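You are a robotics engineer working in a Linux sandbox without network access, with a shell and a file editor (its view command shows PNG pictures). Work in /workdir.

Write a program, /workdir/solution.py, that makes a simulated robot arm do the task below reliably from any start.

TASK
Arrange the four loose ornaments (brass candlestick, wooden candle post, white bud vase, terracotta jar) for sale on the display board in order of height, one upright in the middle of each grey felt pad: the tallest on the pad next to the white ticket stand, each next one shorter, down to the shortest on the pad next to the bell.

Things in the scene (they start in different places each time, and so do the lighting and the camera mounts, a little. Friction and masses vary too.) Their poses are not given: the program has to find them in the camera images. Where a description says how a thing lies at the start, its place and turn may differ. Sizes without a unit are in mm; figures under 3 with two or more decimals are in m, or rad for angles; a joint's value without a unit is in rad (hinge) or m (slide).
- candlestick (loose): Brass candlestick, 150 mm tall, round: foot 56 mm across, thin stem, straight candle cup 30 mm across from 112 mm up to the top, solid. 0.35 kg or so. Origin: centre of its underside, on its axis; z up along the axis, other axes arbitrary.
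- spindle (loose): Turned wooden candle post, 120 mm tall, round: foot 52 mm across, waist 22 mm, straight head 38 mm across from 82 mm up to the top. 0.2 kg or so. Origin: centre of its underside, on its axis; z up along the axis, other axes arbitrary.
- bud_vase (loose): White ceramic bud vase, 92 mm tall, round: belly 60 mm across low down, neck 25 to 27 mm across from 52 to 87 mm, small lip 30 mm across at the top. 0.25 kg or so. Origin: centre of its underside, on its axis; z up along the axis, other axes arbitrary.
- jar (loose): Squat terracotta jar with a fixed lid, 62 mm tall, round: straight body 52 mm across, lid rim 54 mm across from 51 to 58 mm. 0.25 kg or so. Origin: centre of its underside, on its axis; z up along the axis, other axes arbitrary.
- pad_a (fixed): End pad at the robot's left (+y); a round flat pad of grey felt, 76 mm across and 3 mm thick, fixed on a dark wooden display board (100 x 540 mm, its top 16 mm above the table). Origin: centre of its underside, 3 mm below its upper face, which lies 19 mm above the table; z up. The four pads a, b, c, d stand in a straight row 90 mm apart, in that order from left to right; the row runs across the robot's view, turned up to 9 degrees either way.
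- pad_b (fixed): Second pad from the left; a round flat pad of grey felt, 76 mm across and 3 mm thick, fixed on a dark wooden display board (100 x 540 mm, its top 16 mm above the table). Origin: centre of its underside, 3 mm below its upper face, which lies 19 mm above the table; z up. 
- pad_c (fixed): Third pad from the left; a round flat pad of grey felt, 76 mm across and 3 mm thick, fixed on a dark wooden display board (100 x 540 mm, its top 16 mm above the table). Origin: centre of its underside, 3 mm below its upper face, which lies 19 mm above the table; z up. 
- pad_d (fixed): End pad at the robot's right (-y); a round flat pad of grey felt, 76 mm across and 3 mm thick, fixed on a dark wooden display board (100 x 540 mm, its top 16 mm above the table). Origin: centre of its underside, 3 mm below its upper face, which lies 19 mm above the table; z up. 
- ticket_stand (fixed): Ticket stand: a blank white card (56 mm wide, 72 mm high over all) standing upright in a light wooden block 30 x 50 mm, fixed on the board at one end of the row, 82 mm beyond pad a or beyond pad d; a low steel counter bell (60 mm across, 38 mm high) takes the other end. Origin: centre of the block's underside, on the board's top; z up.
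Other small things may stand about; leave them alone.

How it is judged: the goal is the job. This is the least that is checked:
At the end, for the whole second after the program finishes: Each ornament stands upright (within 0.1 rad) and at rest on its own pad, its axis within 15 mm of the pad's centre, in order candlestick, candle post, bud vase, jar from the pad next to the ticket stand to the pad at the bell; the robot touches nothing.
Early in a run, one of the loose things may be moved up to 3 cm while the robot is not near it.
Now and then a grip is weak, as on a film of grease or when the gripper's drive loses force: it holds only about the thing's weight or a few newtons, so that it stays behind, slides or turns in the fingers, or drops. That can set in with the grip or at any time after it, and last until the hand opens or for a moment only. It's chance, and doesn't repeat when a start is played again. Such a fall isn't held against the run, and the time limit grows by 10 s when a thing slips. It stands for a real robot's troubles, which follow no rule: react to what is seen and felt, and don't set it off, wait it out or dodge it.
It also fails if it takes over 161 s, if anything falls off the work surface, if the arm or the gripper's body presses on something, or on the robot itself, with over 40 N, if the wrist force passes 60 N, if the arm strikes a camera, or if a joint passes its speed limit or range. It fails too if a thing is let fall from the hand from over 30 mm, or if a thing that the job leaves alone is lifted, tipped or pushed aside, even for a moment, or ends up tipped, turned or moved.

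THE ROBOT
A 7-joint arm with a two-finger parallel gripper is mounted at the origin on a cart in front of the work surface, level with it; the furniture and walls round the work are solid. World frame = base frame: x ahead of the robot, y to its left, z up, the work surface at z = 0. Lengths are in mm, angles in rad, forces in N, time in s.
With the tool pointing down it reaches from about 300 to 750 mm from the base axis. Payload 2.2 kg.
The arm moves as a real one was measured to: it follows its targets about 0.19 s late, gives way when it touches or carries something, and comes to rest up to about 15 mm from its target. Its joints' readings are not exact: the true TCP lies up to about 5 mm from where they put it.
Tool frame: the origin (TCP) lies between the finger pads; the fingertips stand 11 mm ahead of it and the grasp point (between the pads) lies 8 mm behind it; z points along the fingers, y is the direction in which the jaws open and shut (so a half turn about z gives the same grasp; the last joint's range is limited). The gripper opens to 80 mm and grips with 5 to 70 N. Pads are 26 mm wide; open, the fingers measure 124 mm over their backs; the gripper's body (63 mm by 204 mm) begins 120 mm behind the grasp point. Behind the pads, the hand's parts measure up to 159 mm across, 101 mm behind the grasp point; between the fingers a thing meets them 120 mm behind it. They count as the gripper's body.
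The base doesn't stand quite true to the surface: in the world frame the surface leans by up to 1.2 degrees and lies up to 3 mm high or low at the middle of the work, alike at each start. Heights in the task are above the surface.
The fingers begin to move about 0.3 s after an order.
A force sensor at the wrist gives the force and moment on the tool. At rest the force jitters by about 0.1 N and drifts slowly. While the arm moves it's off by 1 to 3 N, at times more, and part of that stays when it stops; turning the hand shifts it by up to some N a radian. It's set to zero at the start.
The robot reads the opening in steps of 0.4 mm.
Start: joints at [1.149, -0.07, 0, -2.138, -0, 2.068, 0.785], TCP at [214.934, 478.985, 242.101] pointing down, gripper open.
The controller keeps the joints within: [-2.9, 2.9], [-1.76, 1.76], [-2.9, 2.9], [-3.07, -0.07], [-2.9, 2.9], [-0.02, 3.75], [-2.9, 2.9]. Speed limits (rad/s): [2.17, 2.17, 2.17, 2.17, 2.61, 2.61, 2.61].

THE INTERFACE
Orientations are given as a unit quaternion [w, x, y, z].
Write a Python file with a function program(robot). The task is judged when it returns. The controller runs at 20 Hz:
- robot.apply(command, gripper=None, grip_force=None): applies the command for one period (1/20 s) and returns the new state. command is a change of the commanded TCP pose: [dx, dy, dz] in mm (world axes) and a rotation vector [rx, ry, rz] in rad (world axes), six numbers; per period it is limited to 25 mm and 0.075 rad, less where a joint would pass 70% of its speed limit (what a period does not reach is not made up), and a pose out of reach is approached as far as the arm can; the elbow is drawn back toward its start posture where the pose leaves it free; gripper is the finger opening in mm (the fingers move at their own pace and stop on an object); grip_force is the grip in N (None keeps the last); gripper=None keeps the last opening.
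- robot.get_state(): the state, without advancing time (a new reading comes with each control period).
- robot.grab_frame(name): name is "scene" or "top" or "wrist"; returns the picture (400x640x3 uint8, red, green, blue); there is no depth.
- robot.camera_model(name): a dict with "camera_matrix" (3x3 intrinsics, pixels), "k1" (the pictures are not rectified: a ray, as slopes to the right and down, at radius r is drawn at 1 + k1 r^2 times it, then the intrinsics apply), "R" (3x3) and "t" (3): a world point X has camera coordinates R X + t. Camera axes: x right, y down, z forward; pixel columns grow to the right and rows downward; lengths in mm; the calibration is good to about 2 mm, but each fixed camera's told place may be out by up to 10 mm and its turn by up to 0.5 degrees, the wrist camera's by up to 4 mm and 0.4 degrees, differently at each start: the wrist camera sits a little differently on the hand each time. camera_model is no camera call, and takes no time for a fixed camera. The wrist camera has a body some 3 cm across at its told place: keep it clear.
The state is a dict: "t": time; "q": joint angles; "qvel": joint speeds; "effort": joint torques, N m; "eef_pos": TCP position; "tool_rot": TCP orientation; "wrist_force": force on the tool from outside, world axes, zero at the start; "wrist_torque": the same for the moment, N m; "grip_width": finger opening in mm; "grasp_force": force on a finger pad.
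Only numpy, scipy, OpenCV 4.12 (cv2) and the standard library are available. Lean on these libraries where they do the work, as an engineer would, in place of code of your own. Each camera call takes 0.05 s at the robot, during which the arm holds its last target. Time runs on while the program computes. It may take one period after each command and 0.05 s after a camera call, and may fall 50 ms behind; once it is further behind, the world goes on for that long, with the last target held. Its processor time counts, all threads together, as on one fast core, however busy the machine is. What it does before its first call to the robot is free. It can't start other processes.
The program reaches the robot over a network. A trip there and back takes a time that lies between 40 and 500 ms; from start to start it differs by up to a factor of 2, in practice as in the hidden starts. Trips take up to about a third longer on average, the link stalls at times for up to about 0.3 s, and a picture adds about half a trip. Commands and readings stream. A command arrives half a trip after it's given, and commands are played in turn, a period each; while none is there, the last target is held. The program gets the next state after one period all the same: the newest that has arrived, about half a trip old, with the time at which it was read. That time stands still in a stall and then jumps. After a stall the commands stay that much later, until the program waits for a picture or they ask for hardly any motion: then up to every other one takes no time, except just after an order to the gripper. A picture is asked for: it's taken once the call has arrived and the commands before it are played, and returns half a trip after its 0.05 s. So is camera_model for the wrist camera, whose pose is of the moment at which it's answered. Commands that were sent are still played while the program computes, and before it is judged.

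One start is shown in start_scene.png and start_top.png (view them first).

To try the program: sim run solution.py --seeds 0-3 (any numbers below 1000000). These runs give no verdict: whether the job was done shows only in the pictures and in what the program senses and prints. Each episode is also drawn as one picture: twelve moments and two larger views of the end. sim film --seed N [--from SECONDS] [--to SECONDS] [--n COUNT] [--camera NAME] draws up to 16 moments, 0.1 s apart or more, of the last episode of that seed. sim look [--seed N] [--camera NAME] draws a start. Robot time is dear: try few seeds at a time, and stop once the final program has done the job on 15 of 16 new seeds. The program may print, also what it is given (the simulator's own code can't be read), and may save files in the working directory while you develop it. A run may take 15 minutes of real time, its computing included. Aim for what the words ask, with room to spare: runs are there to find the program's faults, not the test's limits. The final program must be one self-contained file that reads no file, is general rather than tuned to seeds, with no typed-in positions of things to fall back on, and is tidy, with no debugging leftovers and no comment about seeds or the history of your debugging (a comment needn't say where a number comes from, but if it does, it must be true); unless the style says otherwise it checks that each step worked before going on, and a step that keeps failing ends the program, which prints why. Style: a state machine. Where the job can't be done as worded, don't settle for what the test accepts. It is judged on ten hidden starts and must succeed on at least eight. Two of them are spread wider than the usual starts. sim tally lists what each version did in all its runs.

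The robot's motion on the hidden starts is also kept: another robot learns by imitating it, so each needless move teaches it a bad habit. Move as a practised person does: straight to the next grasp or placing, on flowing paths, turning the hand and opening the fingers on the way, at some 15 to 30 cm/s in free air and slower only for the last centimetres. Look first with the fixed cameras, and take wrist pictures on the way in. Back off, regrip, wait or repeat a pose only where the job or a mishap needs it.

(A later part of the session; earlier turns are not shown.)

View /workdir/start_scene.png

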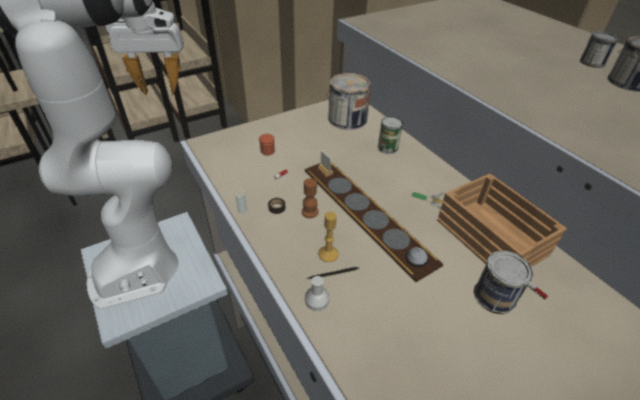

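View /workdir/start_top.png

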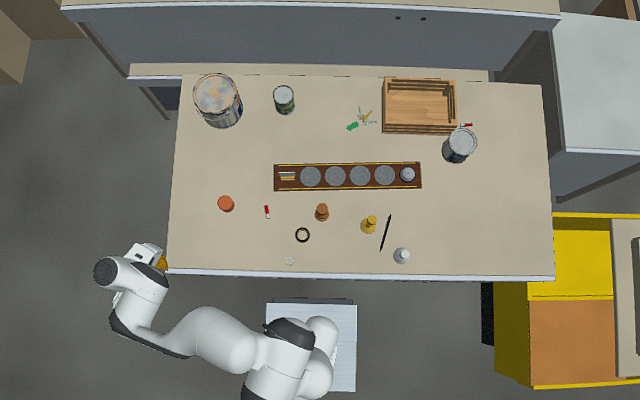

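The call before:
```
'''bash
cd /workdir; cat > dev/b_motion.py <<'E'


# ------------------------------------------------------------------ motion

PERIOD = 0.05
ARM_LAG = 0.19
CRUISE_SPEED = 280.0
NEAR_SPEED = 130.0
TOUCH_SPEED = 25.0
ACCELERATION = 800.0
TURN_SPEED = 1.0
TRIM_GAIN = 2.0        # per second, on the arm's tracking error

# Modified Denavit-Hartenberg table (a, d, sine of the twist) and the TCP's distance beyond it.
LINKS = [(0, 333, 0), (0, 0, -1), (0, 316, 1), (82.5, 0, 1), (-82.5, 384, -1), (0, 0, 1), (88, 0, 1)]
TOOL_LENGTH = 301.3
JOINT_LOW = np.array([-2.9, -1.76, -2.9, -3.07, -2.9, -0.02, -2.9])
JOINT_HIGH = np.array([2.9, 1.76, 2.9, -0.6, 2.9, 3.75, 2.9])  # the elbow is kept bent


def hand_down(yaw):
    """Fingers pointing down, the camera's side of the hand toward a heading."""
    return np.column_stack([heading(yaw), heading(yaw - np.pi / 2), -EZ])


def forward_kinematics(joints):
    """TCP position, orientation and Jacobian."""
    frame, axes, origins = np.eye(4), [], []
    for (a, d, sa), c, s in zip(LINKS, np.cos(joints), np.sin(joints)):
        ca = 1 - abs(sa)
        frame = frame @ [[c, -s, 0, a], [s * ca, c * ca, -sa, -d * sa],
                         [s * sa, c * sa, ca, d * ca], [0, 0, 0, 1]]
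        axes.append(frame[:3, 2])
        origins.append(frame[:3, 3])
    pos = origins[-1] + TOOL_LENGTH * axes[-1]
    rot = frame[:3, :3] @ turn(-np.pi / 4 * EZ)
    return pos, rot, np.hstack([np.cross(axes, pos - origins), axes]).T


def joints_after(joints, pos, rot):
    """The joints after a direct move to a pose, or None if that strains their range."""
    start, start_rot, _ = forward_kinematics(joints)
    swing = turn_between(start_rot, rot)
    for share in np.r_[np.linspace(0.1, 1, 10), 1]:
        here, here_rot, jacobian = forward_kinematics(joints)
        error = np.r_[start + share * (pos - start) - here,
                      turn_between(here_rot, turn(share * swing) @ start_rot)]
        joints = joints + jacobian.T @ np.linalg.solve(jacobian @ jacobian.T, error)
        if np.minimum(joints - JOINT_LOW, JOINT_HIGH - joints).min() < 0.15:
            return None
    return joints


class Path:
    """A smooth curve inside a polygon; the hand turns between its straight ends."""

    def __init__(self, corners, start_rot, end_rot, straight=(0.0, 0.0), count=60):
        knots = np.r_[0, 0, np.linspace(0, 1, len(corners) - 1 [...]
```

```text
seed 0: ran (36.5 s, 0.1 s of it while the program computed)
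  peaks (forces smoothed over 0.04 s; joint_speed as a share of its limit): {'wrist_N': 6.53, 'joint_speed': 0.52}
  printed:
    9.3 s: candle post stands 4.1 mm from the middle of pad b
    16.4 s: candlestick stands 4.4 mm from the middle of pad a
    24.4 s: bud vase stands 0.6 mm from the middle of pad c
    33.8 s: jar stands 7.1 mm from the middle of pad d
    done
    trip 0.117 /workdir/data/r_6885256510.pkl
seed 0 drawn, picture: /workdir/pics/film_26_0.png
1 run
0.17 == survey None
0.66 == choose None
0.66 == approach candle post
0.70 [215.6 478. 240.3] e[-1. 0.3 0.1] r[0. 0. 0.] trim[-0. 0. -0.] F[-0.2 -0.1 0. ] w80.6 g0.0
0.82 [222.9 475.8 239.2] e[-8.3 2.5 1.2] r[-0. 0. 2.] trim[-0. 0. -0.] F[-0.1 -0.3 -0.1] w80.6 g0.0
0.91 [237.7 471.3 237.1] e[-23.1 6.9 3.4] r[-0. 0. 14.] trim[-0. 0. -0.] F[ 0.1 -0.1 0.1] w80.6 g0.0
1.02 [259.9 464.7 233.8] e[-44.6 13.2 6.6] r[-0. 0. 49.] trim[ 0. 0. -0.] F[-0.5 0.3 -0.1] w80.6 g0.0
1.12 [286.1 456.8 229.9] e[-65.9 18.7 9.8] r[ -2. 2. 104.] trim[ 0. 0.1 -0. ] F[-1.8 1.1 0. ] w80.6 g0.0
1.21 [312.3 449. 226. ] e[-81.6 21.2 11.8] r[ -4. 5. 168.] trim[ 0.1 0.4 -0. ] F[-0.7 1.7 -0.2] w80.6 g0.0
1.32 [338.6 441.1 222.1] e[-86.6 19. 12.1] r[ -8. 8. 217.] trim[ 0.2 0.6 -0. ] F[-2.4 0.3 -0.7] w80.6 g0.0
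1.41 [364.8 433.3 218.2] e[-88.9 17.6 12.6] r[ -7. 10. 260.] trim[ 0.3 0.8 -0. ] F[-0.7 1.3 -0.7] w79.8 g0.0
1.52 [391. 425.4 214.4] e[-84.5 14.6 12.2] r[ -7. 9. 274.] trim[ 0.3 1. -0. ] F[ 0.8 1.1 -0.3] w73.4 g0.0
1.62 [417.2 417.6 210.3] e[-83.1 13.1 12.4] r[ -9. 7. 263.] trim[ 0.4 1.1 -0. ] F[-0.1 0.8 0.7] w72.3 g0.0
1.72 [440.8 410.5 205.1] e[-80.3 11.5 13.6] r[-12. 3. 224.] trim[ 0.4 1.3 -0. ] F[ 0.8 1.5 -0.2] w71.9 g0.0
1.81 [456.8 405.7 199.3] e[-72.7 8.8 16. ] r[-15. 0. 169.] trim[ 0.5 1.5 -0. ] F[-0.3 0.6 -0.9] w71.9 g0.0
1.91 [463.9 403.6 192.9] e[-55. 3.4 18.5] r[-16. -2. 105.] trim[ 0.5 1.7 -0. ] F[ 0.9 -0.6 0.3] w71.9 g0.0
2.02 [464.4 403.5 183.1] e[-31. -3.7 22.9] r[-16. -2. 55.] trim[ 0.6 2. -0. ] F[ 1.1 -0.6 0.4] w71.9 g0.0
2.10 [464.4 403.5 170. ] e[-16.4 -7.8 30.9] r[-17. -1. 30.] trim[0.8 2.7 0. ] F[ 1.2 -0.6 0.8] w71.9 g0.0
2.16 == grasp candle post
2.39 track candle post 0.92 0.95 Pose(base=([461. , 403.3 , -7.36]), axis=([-0.01, 0.01, 1. ]))
2.43 [464.2 403.5 162.2] e[-0.4 -6.3 8.4] r[-22. -1. 9.] trim[1.1 3.9 0.1] F[ 0.6 0.2 -1.2] w71.9 g0.0
2.54 [461.5 403.8 150.7] e[ 2.1 -5.4 13.5] r[-25. 1. 11.] trim[1.2 5. 0.3] F[-0.4 -0.1 -0.7] w71.9 g0.0
2.64 [459.7 404. 138.4] e[ 4. -5.2 24.4] r[-25. 1. 11.] trim[1.4 5.9 0.6] F[ 0.4 -0.2 -0.3] w71.9 g0.0
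2.73 [459.7 404. 125.9] e[ 4.4 -3.7 35.7] r[-21. -1. 11.] trim[1.4 6.6 0.6] F[0.8 0.1 0.2] w71.9 g0.0
2.83 [459.7 404. 113.5] e[ 3.6 -1.4 42. ] r[-14. -3. 11.] trim[1.4 6.9 0.6] F[0.6 0.4 0.9] w71.9 g0.0
2.94 [459.7 404. 101. ] e[ 1.8 0.3 42.3] r[-9. -3. 10.] trim[1.2 6.9 0.7] F[1. 0.5 0.3] w71.9 g0.0
3.04 [459.7 404. 90.5] e[ 0.8 1. 39.2] r[-5. -3. 8.] trim[1.1 6.8 0.7] F[0.1 0. 0.8] w71.9 g0.0
3.13 [459.7 404. 86.6] e[ 0.5 1.1 30.2] r[-3. -2. 5.] trim[1. 6.6 0.7] F[ 0.1 -0.1 -0.3] w71.9 g0.0
3.24 [459.7 404. 86.6] e[ 0.5 0.8 16. ] r[-2. -1. 2.] trim[0.9 6.5 0.7] F[ 0.6 -0.4 -0.1] w71.9 g0.0
3.34 [459.7 404. 86.6] e[0.5 0.3 5.5] r[-3. 1. 0.] trim[0.8 6.4 0.7] F[ 0.4 -0.7 -1.1] w71.9 g0.0
3.44 [459.7 404. 86.6] e[ 0.5 0.1 -0.3] r[-3. 2. -0.] trim[0.7 6.4 0.7] F[ 0.2 -0.1 -0.5] w71.9 g0.0
3.53 [459.7 404. 86.6] e[ 0.6 0.2 -1.5] r[-3. 3. -1.] trim[0.6 6.4 1. ] F[ 0.2 0.2 -0.5] w71.9 g0.0
3.64 [459.7 404. 86.6] e[ 0.8 0.6 -1.5] r[-0. 3. -1.] trim[0.5 6.3 1.3] F[ 0.1 -0.2 -0.1] w71.9 g0.0
3.74 [459.7 404. 86.6] e[ 0.9 0.9 -1.5] r[ 1. 3. -1.] trim[0.3 6.1 1.6] F[ 0. -0.2 -0.2] w71.9 g0.0
3.83 [459.7 404. 86.6] e[ 0.9 1.2 -1.5] r[ 3. 3. -1.] trim[0.1 5.9 1.9] F[ 0.2 -0.3 -0. ] w67.9 g0.0
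3.93 [459.7 404. 86.6] e[ 0.8 1.6 -1.5] r[ 4. 4. -1.] trim[-0.1 5.6 2.2] F[-0. -0. -0.4] w58.8 g0.0
4.03 [459.7 404. 86.6] e[ 0.7 1.9 -1.6] r[ 5. 4. -1.] trim[-0.2 5.2 2.6] F[-0.1 0.1 0.1] w48.8 g0.0
4.13 [459.7 404. 86.6] e[ 0.5 2.2 -1.6] r[ 6. 5. -2.] trim[-0.2 5. 2.7] F[ 0.4 -0.7 0.1] w38.9 g0.2
4.18 == carry candle post
4.24 [459.7 404. 88.8] e[ 0.6 2.2 -3.6] r[ 7. 5. -2.] trim[-0.3 4.8 2.9] F[ 0.2 -0.3 0.4] w34.9 g44.9
4.34 [459.7 404. 95.6] e[ 0.6 2.2 -10.4] r[ 7. 6. -3.] trim[-0.4 4.4 3.2] F[ 0.4 -0.4 0.5] w34.9 g44.9
4.43 [459.7 404. 111.1] e[ 0.6 2.2 -25.9] r[ 8. 6. -4.] trim[-0.6 3.9 3.4] F[ 0.3 -0.2 -0.5] w34.9 g44.9
4.54 [459.7 404. 134.5] e[ 0.5 2.6 -48.9] r[ 9. 7. -4.] trim[-0.7 3.4 3.7] F[ 0.4 0. -2.3] w34.9 g44.9
4.62 [459.7 404. 162. ] e[ 0.8 3.8 -73.9] r[13. 4. -2.] trim[-0.8 2.8 3.7] F[ 0.4 -0.6 -2.9] w34.9 g44.9
4.73 [459.7 404. 189.7] e[ 1.5 5.8 -90.9] r[20. -1. 8.] trim[-1. 2.1 3.7] F[ 0.8 -0.6 -3. ] w34.9 g44.9
4.83 [461. 401.4 215.4] e[ -0.1 9. -97. ] r[21. -1. 23.] trim[-1. 1.8 3.7] F[ 0.4 -0.3 -3.9] w34.9 g44.9
4.93 [465.2 393.1 236.1] e[ -4.5 17.7 -89.6] r[21. -2. 37.] trim[-1.1 1.7 3.7] F[ 1.3 1.1 -1.9] w34.9 g44.9
5.04 [472.6 378.5 252.5] e[-12.1 31.7 -71.9] r[23. -3. 49.] trim[-1.1 1.6 3.7] F[-0. -0.5 -2.1] w34.9 g44.9
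5.14 [483.2 357.5 264.4] e[-22.2 49.7 -54.5] r[25. -5. 65.] trim[-1.1 1.5 3.6] F[-2.1 -0.2 -3.2] w34.9 g44.9
5.24 [495.4 333.6 270.9] e[-31.4 66. -37.5] r[27. -7. 83.] trim[-1.1 1.3 3.6] F[ 0.1 -0.4 -0.2] w34.9 g44.9
5.34 [507.8 309. 273.6] e[-37.2 76.8 -23.2] r[27. -8. 97.] trim[-1.1 1.2 3.5] F[-0.5 1.1 -0.4] w34.9 g44.9
5.44 [520.3 284.4 273.9] e[-38.5 81.1 -12.5] r[ 25. -10. 100.] trim[-1.1 1.2 3.5] F[-0.6 0.8 -0.3] w34.9 g44.9
5.53 [532.8 259.7 273.9] e[-38.5 83.2 -6.7] r[ 22. -10. 104.] trim[-1.2 1.2 3.5] F[ 0.5 -0.2 -0.2] w34.9 g44.9
5.63 [545.3 235. 273.9] e[-36.2 81.9 -3.7] r[ 20. -11. 106.] trim[-1.3 1.1 3.6] F[-0.9 0.5 -1.1] w34.9 g44.9
5.73 [557.8 210.4 273.9] e[-34.3 80.6 -3.2] r[ 17. -12. 110.] trim[-1.3 1.1 3.6] F[ 1.9 -0.9 -0.2] w34.9 g44.9
5.83 [570.3 185.7 273.9] e[-33.8 79.6 -3.2] r[ 14. -12. 113.] trim[-1.4 1.1 3.7] F[ 1.2 -1.2 -1.9] w34.9 g44.9
5.93 [582.8 161. 273.9] e[-34.6 78.8 -3.1] r[ 12. -13. 115.] trim[-1.5 1. 3.7] F[ 2. 0.3 -0.4] w34.9 g44.9
6.04 [595.3 136.4 273.9] e[-35.7 75.5 -2.8] r[ 9. -15. 112.] trim[-1.5 1. 3.8] F[ 1.5 -0.5 -1. ] w34.9 g44.9
6.13 [607.8 111.7 273.9] e[-39.4 76.2 -2.7] r[ 7. -16. 114.] trim[-1.5 1. 3.8] F[-0.6 -0.6 -1.6] w34.9 g44.9
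6.24 [620.3 87. 273.9] e[-41.2 72.5 -2.2] r[ 3. -17. 108.] trim[-1.5 1. 3.8] F[-0.8 -0.7 -1.2] w35.3 g14.6
6.33 [632.8 62.4 273.1] e[-43.8 73.3 -0.8] r[ -1. -18. 106.] trim[-1.4 1. 3.9] F[-1. -1.2 -0.5] w34.1 g45.2
6.44 [645.2 37.9 269.9] e[-43.9 70.1 2.7] r[ -7. -19. 96.] trim[-1.3 1.1 3.9] F[-0.3 -0.4 -2.4] w33.7 g45.0
6.53 [657.2 14.2 263.1] e[-45.3 71.3 9.5] r[ -8. -18. 89.] trim[-1.2 1.1 3.9] F[-1. -1.5 -1.2] w33.7 g45.0
6.63 [666.8 -4.7 251.8] e[-43. 66.1 20.1] r[ -8. -18. 74.] trim[-1.1 1.2 3.9] F[ 0.2 -0.5 -1.5] w33.7 g45.0
6.73 [672.5 -16.1 237.3] e[-36.9 53.6 32.1] r[ -7. -17. 55.] trim[-0.9 1.3 4. ] F[ 0.1 -1.2 -0.6] w33.7 g45.0
6.83 [675.1 -21.1 218.6] e[-27.9 35.6 44.9] r[ -7. -17. 38.] trim[-0.8 1.3 4. ] F[ 1.4 -1.7 -0.2] w33.7 g45.0
6.93 [675.2 -21.4 193.4] e[-20. 16.3 59.7] r[-7. -9. 26.] trim[-0.5 1.4 4. ] F[ 1. -1.4 0.1] w33.7 g45.0
7.03 [675.2 -21.4 170. ] e[-15.9 2.4 68.5] r[-7. 5. 13.] trim[-0. 1.6 4.1] F[ 1.4 -2.7 -0.5] w33.7 g45.0
7.12 [675.2 -21.4 154.3] e[-12.2 -4.1 67.7] r[-10. 10. 2.] trim[0.6 1.9 4.1] F[-0.1 -1.4 0.3] w33.7 g45.0
7.24 [675.2 -21.4 146.4] e[-7.2 -4.8 50. ] r[-12. 11. -0.] trim[0.9 2. 4.1] F[ 1.1 -0.4 -2.1] w33.7 g45.0
7.24 == set_down candle post
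7.47 load 0.97 0 0 Pose(base=([-0.77, 0. , 92.42]), axis=([-0.01, -0. , -1. ])) Pose(base=([-2.51, -0.69, 94.15]), axis=([-0., 0., -1.]))
7.47 board Board(centre=([668.81, -69.56, 21.34]), angle=(-0.10360087516177377))
7.58 [675.6 -24.4 139.3] e[-5.6 2.5 2.3] r[-14. 22. 7.] trim[1.9 2.1 4.1] F[ 0.8 -0.1 -3.4] w33.7 g45.0
7.67 [675.8 -25.9 130. ] e[-5.4 3.4 11.3] r[-14. 21. 6.] trim[2.9 2.3 4.1] F[ 0.3 -0.4 -1.5] w33.7 g45.0
7.77 [675.8 -25.9 124.3] e[-4.5 2.7 17.1] r[-13. 18. 5.] trim[3.7 2.3 4.1] F[ 0.4 -0.1 -1.4] w33.7 g45.0
7.86 [675.8 -25.9 120.8] e[-3.4 1.7 19.1] r[-11. 13. 3.] trim[4.4 2.3 4.1] F[ 1. -0.4 -0.3] w33.7 g45.0
7.97 [675.8 -25.9 118.4] e[-2.6 -0. 15.8] r[-7. 7. -1.] trim[4.9 2.4 4.1] F[-0. -0.9 -1.4] w33.7 g45.0
8.07 [675.8 -25.9 115.9] e[-2.4 -0.8 12.4] r[-5. 5. -3.] trim[5.4 2.5 4.1] F[ 0.2 -0.1 -1.7] w33.7 g45.0
8.18 [675.8 -25.9 113.5] e[-1.9 -0.9 8.9] r[-2. 3. -4.] trim[5.8 2.7 4.1] F[ 0.1 -0.3 -1.8] w33.7 g45.0
8.27 [675.8 -25.9 111. ] e[-1.4 -0.5 8.1] r[ 1. 2. -4.] trim[6.1 2.8 4.1] F[ 0.5 -0.5 -1.8] w33.7 g45.0
8.38 [675.8 -25.9 108.6] e[-0.7 0.2 8.1] r[ 4. -0. -4.] trim[6.2 2.8 4.1] F[ 0.4 -1. -1.8] w33.7 g45.0
8.47 [675.8 -25.9 106.1] e[-0.2 0.9 9. ] r[ 7. -2. -4.] trim[6.3 2.6 4.1] F[ 0.2 -0.7 -1.5] w33.7 g45.0
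8.57 [675.8 -25.9 103.7] e[0.2 1.5 9.5] r[ 9. -3. -4.] trim[6.3 2.4 4.1] F[ 0.8 -0.6 -1.8] w33.7 g45.0
8.67 [675.8 -25.9 101.3] e[ 0.8 2. 10.9] r[12. -5. -4.] trim[6.2 2. 4.1] F[-0.2 -1. 2.4] w33.7 g45.0
8.67 == release candle post
8.77 [675.8 -25.9 112.2] e[ 1.2 2. -0. ] r[14. -6. -5.] trim[6.2 2. 4.1] F[-0.5 -0.9 4.2] w33.7 g45.0
8.88 [675.8 -25.9 112.2] e[ 1.5 1.9 -0.1] r[16. -7. -5.] trim[6.2 2. 4.1] F[-1.1 -1.1 5.7] w33.7 g45.0
8.97 [675.8 -25.9 112.2] e[1.7 2.1 0.2] r[18. -8. -6.] trim[6.2 2. 4.1] F[-0.1 -1.3 1.3] w33.7 g45.0
9.07 [675.8 -25.9 112.2] e[1.8 2.2 0.2] r[19. -8. -5.] trim[6.2 2. 4.1] F[-0.1 -1.4 1.2] w33.7 g45.0
9.34 released 0.98 Pose(base=([676. , -21.42, 17.57]), axis=([-0.01, 0.02, 1. ]))
9.34 board Board(centre=([668.49, -69.09, 22.79]), angle=(-0.10176435215270875))
9.34 == choose candle post
9.34 == approach candlestick
9.39 [675.8 -25.9 114.2] e[ 1.7 4.5 -2.3] r[24. -7. -1.] trim[6. 1.5 4.1] F[ 0.3 -0.3 -0.1] w59.2 g0.0
9.45 [675.8 -25.9 121.1] e[ 1.7 4.5 -9.3] r[24. -7. -0.] trim[5.8 1.1 4.2] F[ 0.5 -0.5 -0. ] w61.1 g0.0
9.59 [675.8 -25.9 137. ] e[ 1.7 4.3 -25.2] r[24. -7. -0.] trim[5.5 0.2 4.2] F[ 0.6 -0.6 -0. ] w61.9 g0.0
9.69 [675.8 -25.9 158.6] e[ 2.2 3.9 -46.1] r[22. -8. 1.] trim[ 5.1 -0.6 4.2] F[ 0.6 -0.6 -0.5] w61.9 g0.0
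9.79 [674.1 -23.9 174.5] e[ 6. 1.3 -58.5] r[ 19. -14. 4.] trim[ 4.4 -1.3 4.2] F[-0. -0.2 -1.2] w61.9 g0.0
9.89 [667.1 -16. 187.4] e[ 15.8 -7.3 -61.2] r[ 15. -22. 6.] trim[ 3.6 -1.6 4.2] F[-0.4 -0.7 -1.8] w61.9 g0.0
9.99 [653.3 -0.5 198. ] e[ 30.7 -23.3 -54.1] r[ 11. -23. 7.] trim[ 3. -1.8 4.2] F[-0.2 0.8 -1.5] w61.9 g0.0
10.09 [635.8 19.3 206.6] e[ 47.5 -42.1 -42.3] r[ 9. -25. 6.] trim[ 2.5 -1.9 4.2] F[ 1.7 -1.1 0.6] w62.3 g0.0
10.20 [618.1 39.2 215.2] e[ 60.8 -56.3 -31.7] r[ 9. -26. 4.] trim[ 1.9 -2.2 4.1] F[ 0.7 -0.8 0. ] w63.9 g0.0
10.29 [601.6 57.9 223.2] e[ 70.3 -64.3 -27.5] r[ 11. -25. 2.] trim[ 1.6 -2.4 3.9] F[ 1.3 -2.3 1. ] w63.9 g0.0
10.39 [589.4 71.7 227.3] e[ 69.9 -59.9 -22.3] r[ 12. -22. 1.] trim[ 1.3 -2.5 3.8] F[ 1.2 -1. -0.4] w63.9 g0.0
10.50 [582.3 79.7 226.1] e[ 59. -43.6 -12.8] r[ 12. -17. 2.] trim[ 1.1 -2.7 3.8] F[ 1.1 -1.2 1.1] w63.9 g0.0
10.59 [580.4 81.8 219.6] e[ 44.6 -25.4 0.7] r[ 11. -13. 4.] trim[ 0.8 -2.9 3.7] F[0.5 0.3 0.7] w63.9 g0.0
10.68 [580.4 81.8 206. ] e[29.6 -9.3 20.1] r[ 11. -11. 6.] trim[ 0.2 -3.4 3.6] F[0.8 0.3 2.1] w63.9 g0.0
10.79 [580.4 81.8 196. ] e[14.9 1.5 32.7] r[ 9. -6. 7.] trim[-1.1 -4.6 3.5] F[-1.6 -0.5 1.2] w63.9 g0.0
10.79 == grasp candlestick
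11.04 track candlestick 0.94 0.99 Pose(base=([581.04, 78.54, -7.48]), axis=([-0.02, 0.01, 1. ]))
11.04 track bud vase 0.56 0.94 Pose(base=([491.34, -29.81, 0.33]), axis=([-0.03, 0.02, 1. ]))
11.13 [580. 81.5 186.6] e[-3.5 1. 14.6] r[ 4. 15. 4.] trim[-0.4 -4.8 3.5] F[ 0. -1.1 -0.8] w63.9 g0.0
11.24 [578.7 80.5 174.3] e[-3.5 1.7 23.1] r[ 4. 17. 4.] trim[ 0.6 -4.9 3.5] F[ 0.4 -0.4 -0.7] w63.9 g0.0
11.33 [578.5 80.3 161.9] e[-3. 1.8 34.4] r[ 4. 15. 3.] trim[ 1.6 -4.9 3.3] F[ 0.2 -0.6 0.4] w63.9 g0.0
11.44 [578.5 80.3 149.4] e[-2.7 1.2 41.5] r[4. 9. 3.] trim[ 2.5 -4.9 3.3] F[ 0.5 -1.2 -0.3] w63.9 g0.0
11.54 [578.5 80.3 137. ] e[-3.1 0.3 44. ] r[3. 5. 2.] trim[ 3.2 -4.9 3.2] F[ 0.5 -1.3 -0.3] w63.9 g0.0
11.64 [578.5 80.3 124.8] e[-3.1 -0.4 43.5] r[2. 3. 1.] trim[ 3.6 -4.8 3.2] F[ 0.3 -1.3 1.6] w63.9 g0.0
11.73 [578.5 80.3 118.4] e[-2.8 -0.7 37.4] r[ 1. 1. -0.] trim[ 4. -4.7 3.2] F[ 1.4 -1.4 0.4] w63.9 g0.0
11.83 [578.5 80.3 116.5] e[-2.3 -0.9 25.8] r[-0. 1. -1.] trim[ 4.3 -4.6 3.1] F[-0.1 -1.1 -0.2] w63.9 g0.0
11.93 [578.5 80.3 116.5] e[-1.9 -1. 13.5] r[-1. 1. -1.] trim[ 4.6 -4.5 3.2] F[ 1.6 -1.3 -0.5] w63.9 g0.0
12.04 [578.5 80.3 116.5] e[-1.7 -1.1 4.4] r[-2. 3. -1.] trim[ 5. -4.3 3.1] F[ 0.3 -0.7 -1.1] w63.9 g0.0
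12.14 [578.5 80.3 116.5] e[-1.3 -1.1 0.9] r[-2. 4. -1.] trim[ 5.2 -4. 3.1] F[ 0.8 -0.6 -0.8] w63.9 g0.0
12.24 [578.5 80.3 116.5] e[-1. -1.1 0.7] r[-2. 3. -1.] trim[ 5.5 -3.8 3.1] F[ 0.7 -0.3 -0.1] w63.9 g0.0
12.33 [578.5 80.3 116.5] e[-0.7 -1.1 0.8] r[-2. 2. -1.] trim[ 5.6 -3.6 3. ] F[ 0.6 -0.2 0.1] w63.9 g0.0
12.43 [578.5 80.3 116.5] e[-0.5 -1. 0.9] r[-2. 1. -1.] trim[ 5.7 -3.4 2.8] F[ 0.2 -0.3 0.1] w63.9 g0.0
12.53 [578.5 80.3 116.5] e[-0.2 -1. 1. ] r[-2. 1. -1.] trim[ 5.8 -3.2 2.6] F[ 0.5 -0.1 0.2] w59.9 g0.0
12.63 [578.5 80.3 116.5] e[-0. -1. 1.] r[-2. -0. -1.] trim[ 5.8 -3. 2.4] F[ 0.4 -0.3 0.3] w50.8 g0.0
12.73 [578.5 80.3 116.5] e[ 0.2 -0.9 1.1] r[-2. -1. -1.] trim[ 5.8 -2.8 2.2] F[ 0.3 -0.4 -0. ] w40.9 g0.0
12.84 [578.5 80.3 116.5] e[ 0.4 -0.9 1.1] r[-1. -1. -1.] trim[ 5.8 -2.7 2.1] F[0.3 0.3 0.7] w30.2 g0.3
12.88 == carry candlestick
12.93 [578.5 80.3 118.5] e[ 0.5 -0.9 -0.9] r[-1. -2. -1.] trim[ 5.7 -2.6 2. ] F[ 0.2 -0.4 -0.2] w25.4 g45.0
13.03 [578.5 80.3 125.1] e[ 0.5 -0.9 -7.5] r[-1. -2. -1.] trim[ 5.6 -2.5 1.7] F[ 0.6 -0.8 -0.5] w25.4 g45.0
13.14 [578.5 80.3 140.5] e[ 0.5 -0.9 -22.9] r[-1. -2. -1.] trim[ 5.5 -2.3 1.6] F[ 0.6 -0.6 -0.3] w25.4 g45.0
13.24 [578.5 80.3 162.1] e[ 0.6 -0.9 -44.3] r[-1. -2. -1.] trim[ 5.4 -2.1 1.6] F[ 0.5 -0.8 -1.8] w25.4 g45.0
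13.33 [580.5 80. 178.6] e[ -0.6 -0.5 -59.8] r[-1. -4. -1.] trim[ 5.2 -1.9 1.6] F[-0. -0.7 -4.1] w25.4 g45.0
13.43 [588.4 78.9 189. ] e[ -6.4 1. -64.5] r[-0. -9. -1.] trim[ 4.8 -1.9 1.6] F[ 0.8 0. -4.3] w25.4 g45.0
13.53 [604. 76.6 194.8] e[-19.9 3.7 -53.8] r[ 0. -9. -1.] trim[ 4.4 -1.9 1.6] F[ 0.1 0.7 -4.8] w25.4 g45.0
13.64 [627.8 73.2 198. ] e[-40.6 7.7 -35.6] r[ 1. -14. -1.] trim[ 3.8 -1.9 1.6] F[-0.7 -0.4 -3.1] w25.4 g45.0
13.74 [653.1 69.5 201.3] e[-60.3 11.5 -21.7] r[ 2. -19. -2.] trim[ 2.9 -2.1 2.1] F[-1. -0. -1.7] w25.4 g45.0
13.83 [671.6 66.8 203. ] e[-69.9 13. -12.1] r[ 3. -23. -6.] trim[ 2.7 -2.3 2.5] F[-1.8 -1. -2.2] w25.4 g45.0
13.93 [682.2 65.3 201.4] e[-65. 11.6 -2. ] r[ 2. -25. -12.] trim[ 2.7 -2.4 2.5] F[-1.6 -0.9 -2.1] w25.4 g45.0
14.04 [684.6 65. 196. ] e[-45.2 7.6 7.8] r[ 1. -25. -15.] trim[ 2.7 -2.4 2.4] F[ 0.4 0.1 -2. ] w25.4 g45.0
14.13 [684.6 65. 185.9] e[-27. 4. 17.6] r[ -0. -23. -16.] trim[ 2.7 -2.4 2.2] F[ 1.1 -0.6 -2.2] w25.4 g45.0
14.18 == set_down candlestick
14.40 load 0.94 0 0 Pose(base=([ 1.94, 0. , 125.14]), axis=([-0.02, -0. , -1. ])) Pose(base=([ -0.15, -0.36, 120.32]), axis=([-0.02, 0. , -1. ]))
14.40 board Board(centre=([672.63, -68.49, 26.4 ]), angle=(-0.10267088697976279))
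14.46 [685. 65. 180.1] e[-4.6 -0.3 -1.8] r[ -4. -3. -17.] trim[ 3.1 -2.4 2.3] F[ 0.7 -1. -4.1] w25.4 g45.0
14.57 [686.2 65.3 169.3] e[-6.5 -0.6 3.9] r[ -5. 4. -16.] trim[ 4. -2.3 2.3] F[ 0.5 -1.1 -3.6] w25.4 g45.0
14.66 [686.6 65.4 160.4] e[-6.7 -0.7 12.6] r[ -5. 4. -16.] trim[ 5. -2.3 2.3] F[ 0.1 -0.9 -3. ] w25.4 g45.0
14.77 [686.6 65.4 155. ] e[-6.8 -0.7 17.1] r[ -5. 5. -15.] trim[ 6.2 -2.2 2.3] F[ 0.7 -0.4 -1.7] w25.4 g45.0
14.86 [686.6 65.4 151.8] e[-7.3 -0.8 15.9] r[ -6. 10. -12.] trim[ 7.5 -2.1 2.3] F[-0.3 -1. -2.8] w25.4 g45.0
14.96 [686.6 65.4 149.4] e[-6.4 -0.7 10.6] r[-6. 12. -9.] trim[ 8.7 -1.9 2.3] F[ 0.1 -0.7 -2.5] w25.4 g45.0
15.06 [686.6 65.4 147. ] e[-5.2 -0.6 5.1] r[-7. 14. -6.] trim[ 9.8 -1.8 2.3] F[ 0.3 -0.4 -2.9] w25.4 g45.0
15.17 [686.6 65.4 144.5] e[-4.1 -0.6 1.4] r[-7. 14. -3.] trim[10.6 -1.7 2.3] F[-0.1 -0.1 -3.3] w25.4 g45.0
15.27 [686.6 65.4 142.1] e[-3. -0.5 0.7] r[-7. 12. -1.] trim[11.3 -1.6 2.3] F[ 0.6 -0.6 -3.2] w25.4 g45.0
15.36 [686.6 65.4 139.7] e[-1.8 -0.4 1.7] r[-7. 10. 1.] trim[11.7 -1.5 2.3] F[ 0.7 -0.9 -3.3] w25.4 g45.0
15.46 [686.6 65.4 137.3] e[-0.5 -0.4 2.8] r[-6. 6. 2.] trim[11.9 -1.4 2.3] F[ 0.7 -0.2 -2.6] w25.4 g45.0
15.56 [686.6 65.4 134.8] e[ 0.8 -0.5 3.7] r[-6. 3. 3.] trim[11.8 -1.3 2.3] F[ 0.4 -1.2 -2.8] w25.4 g45.0
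15.67 [686.6 65.4 132.4] e[ 2.2 -0.7 5.1] r[-6. -1. 4.] trim[11.4 -1.2 2.3] F[ 0.9 -0.2 -1.4] w25.4 g45.0
15.77 [686.6 65.4 130. ] e[ 3.1 -0.8 7.5] r[-5. -3. 3.] trim[10.9 -1. 2.3] F[ 0.3 -0.5 0.1] w25.4 g45.0
15.77 == release candlestick
15.86 [686.6 65.4 137.4] e[ 3.6 -0.9 -0. ] r[-5. -5. 3.] trim[10.9 -1. 2.3] F[-0.2 -0.3 1.2] w25.4 g45.0
15.96 [686.6 65.4 137.4] e[ 4.1 -1. -0.1] r[-5. -6. 3.] trim[10.9 -1. 2.3] F[-0.5 -0.1 2.4] w25.4 g45.0
16.07 [686.6 65.4 137.4] e[ 4.1 -1. -0.1] r[-5. -7. 3.] trim[10.9 -1. 2.3] F[-0.2 -0.2 1.6] w25.4 g45.0
16.16 [686.6 65.4 137.4] e[ 4.1 -1. -0.1] r[-5. -7. 3.] trim[10.9 -1. 2.3] F[-0.3 0.1 1.6] w25.4 g45.0
16.40 released 0.59 Pose(base=([690.93, 63.87, 23.95]), axis=([-0. , 0.01, 1. ]))
16.40 board Board(centre=([673.43, -68.28, 24.31]), angle=(-0.10182437336881901))
16.40 == choose candlestick
16.40 == approach bud vase
16.49 [686.6 65.4 139.5] e[ 4.7 -1.4 -1.9] r[-5. -8. 2.] trim[10.4 -0.9 2.3] F[ 0.5 -0.5 -0. ] w51.2 g0.0
16.59 [686.6 65.4 146.2] e[ 4.8 -1.5 -8.7] r[-5. -8. 2.] trim[ 9.4 -0.6 2.3] F[ 0.4 -0.5 -0.2] w53.6 g0.0
16.69 [686.6 65.4 161.7] e[ 4.8 -1.5 -24.2] r[-5. -9. 2.] trim[ 8.5 -0.3 2.2] F[ 0.3 -0.2 -0.2] w54.0 g0.0
16.79 [686.6 65.4 181.3] e[ 5.3 -1.5 -43.2] r[ -5. -10. 2.] trim[7.5 0. 2.2] F[ 0.4 -0.6 -0.9] w54.0 g0.0
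16.88 [685. 65.5 194.1] e[ 9.3 -1.3 -52.5] r[ -4. -16. 2.] trim[6.1 0.3 2.2] F[ 1.2 -0.9 -1. ] w54.0 g0.0
16.99 [676.4 66. 201.9] e[ 20.6 -1.5 -48.8] r[ -3. -24. 2.] trim[4.9 0.4 2.2] F[ 0.8 -0.9 -1.2] w54.0 g0.0
17.08 [658.4 67.1 205.6] e[ 39.1 -2.4 -36.8] r[ -3. -25. 2.] trim[3.9 0.5 2.2] F[ 1.1 -1.2 1. ] w54.0 g0.0
17.18 [632.7 68.6 204.4] e[ 63. -3.9 -18.5] r[ -2. -28. 2.] trim[2.9 0.6 2.2] F[-0.1 -0.2 0.3] w54.8 g0.0
17.28 [605.5 68.8 200.4] e[85.2 -3.7 -1.9] r[ -1. -29. 3.] trim[2. 0.6 1.7] F[ 1.3 -0.4 1.2] w61.9 g0.0
17.38 [578.9 63.3 196. ] e[98.6 2.7 7.8] r[ 0. -22. 6.] trim[1.7 0.6 1.5] F[ 1.9 -1.1 0.1] w63.9 g0.0
17.49 [554.7 51.1 191.4] e[97.6 16. 11.6] r[ 1. -2. 11.] trim[1.7 0.6 1.5] F[ 1.7 0.2 -0.6] w63.9 g0.0
17.59 [534.4 33. 187. ] e[91.6 33.8 12.2] r[ 1. 9. 14.] trim[1.7 0.7 1.6] F[ 0.6 1. -0.5] w63.9 g0.0
17.68 [517.9 11.3 182.8] e[82.9 52.2 12.1] r[ 1. 17. 13.] trim[1.7 0.7 1.7] F[-0.8 1.2 0.1] w63.9 g0.0
17.78 [503.6 -8.5 177.6] e[70.5 63.9 12.4] r[ 0. 22. 8.] trim[1.7 0.8 1.8] F[-0.3 0.7 0. ] w63.9 g0.0
17.89 [493.9 -22. 171.7] e[54.7 59.4 13.7] r[ 0. 25. 6.] trim[1.6 0.9 1.8] F[ 0.7 2.4 -0.1] w63.9 g0.0
17.99 [489.6 -28. 165.2] e[39.2 42.7 16. ] r[ 1. 25. 2.] trim[1.5 1. 1.9] F[-0.8 0.5 -0.4] w63.9 g0.0
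```

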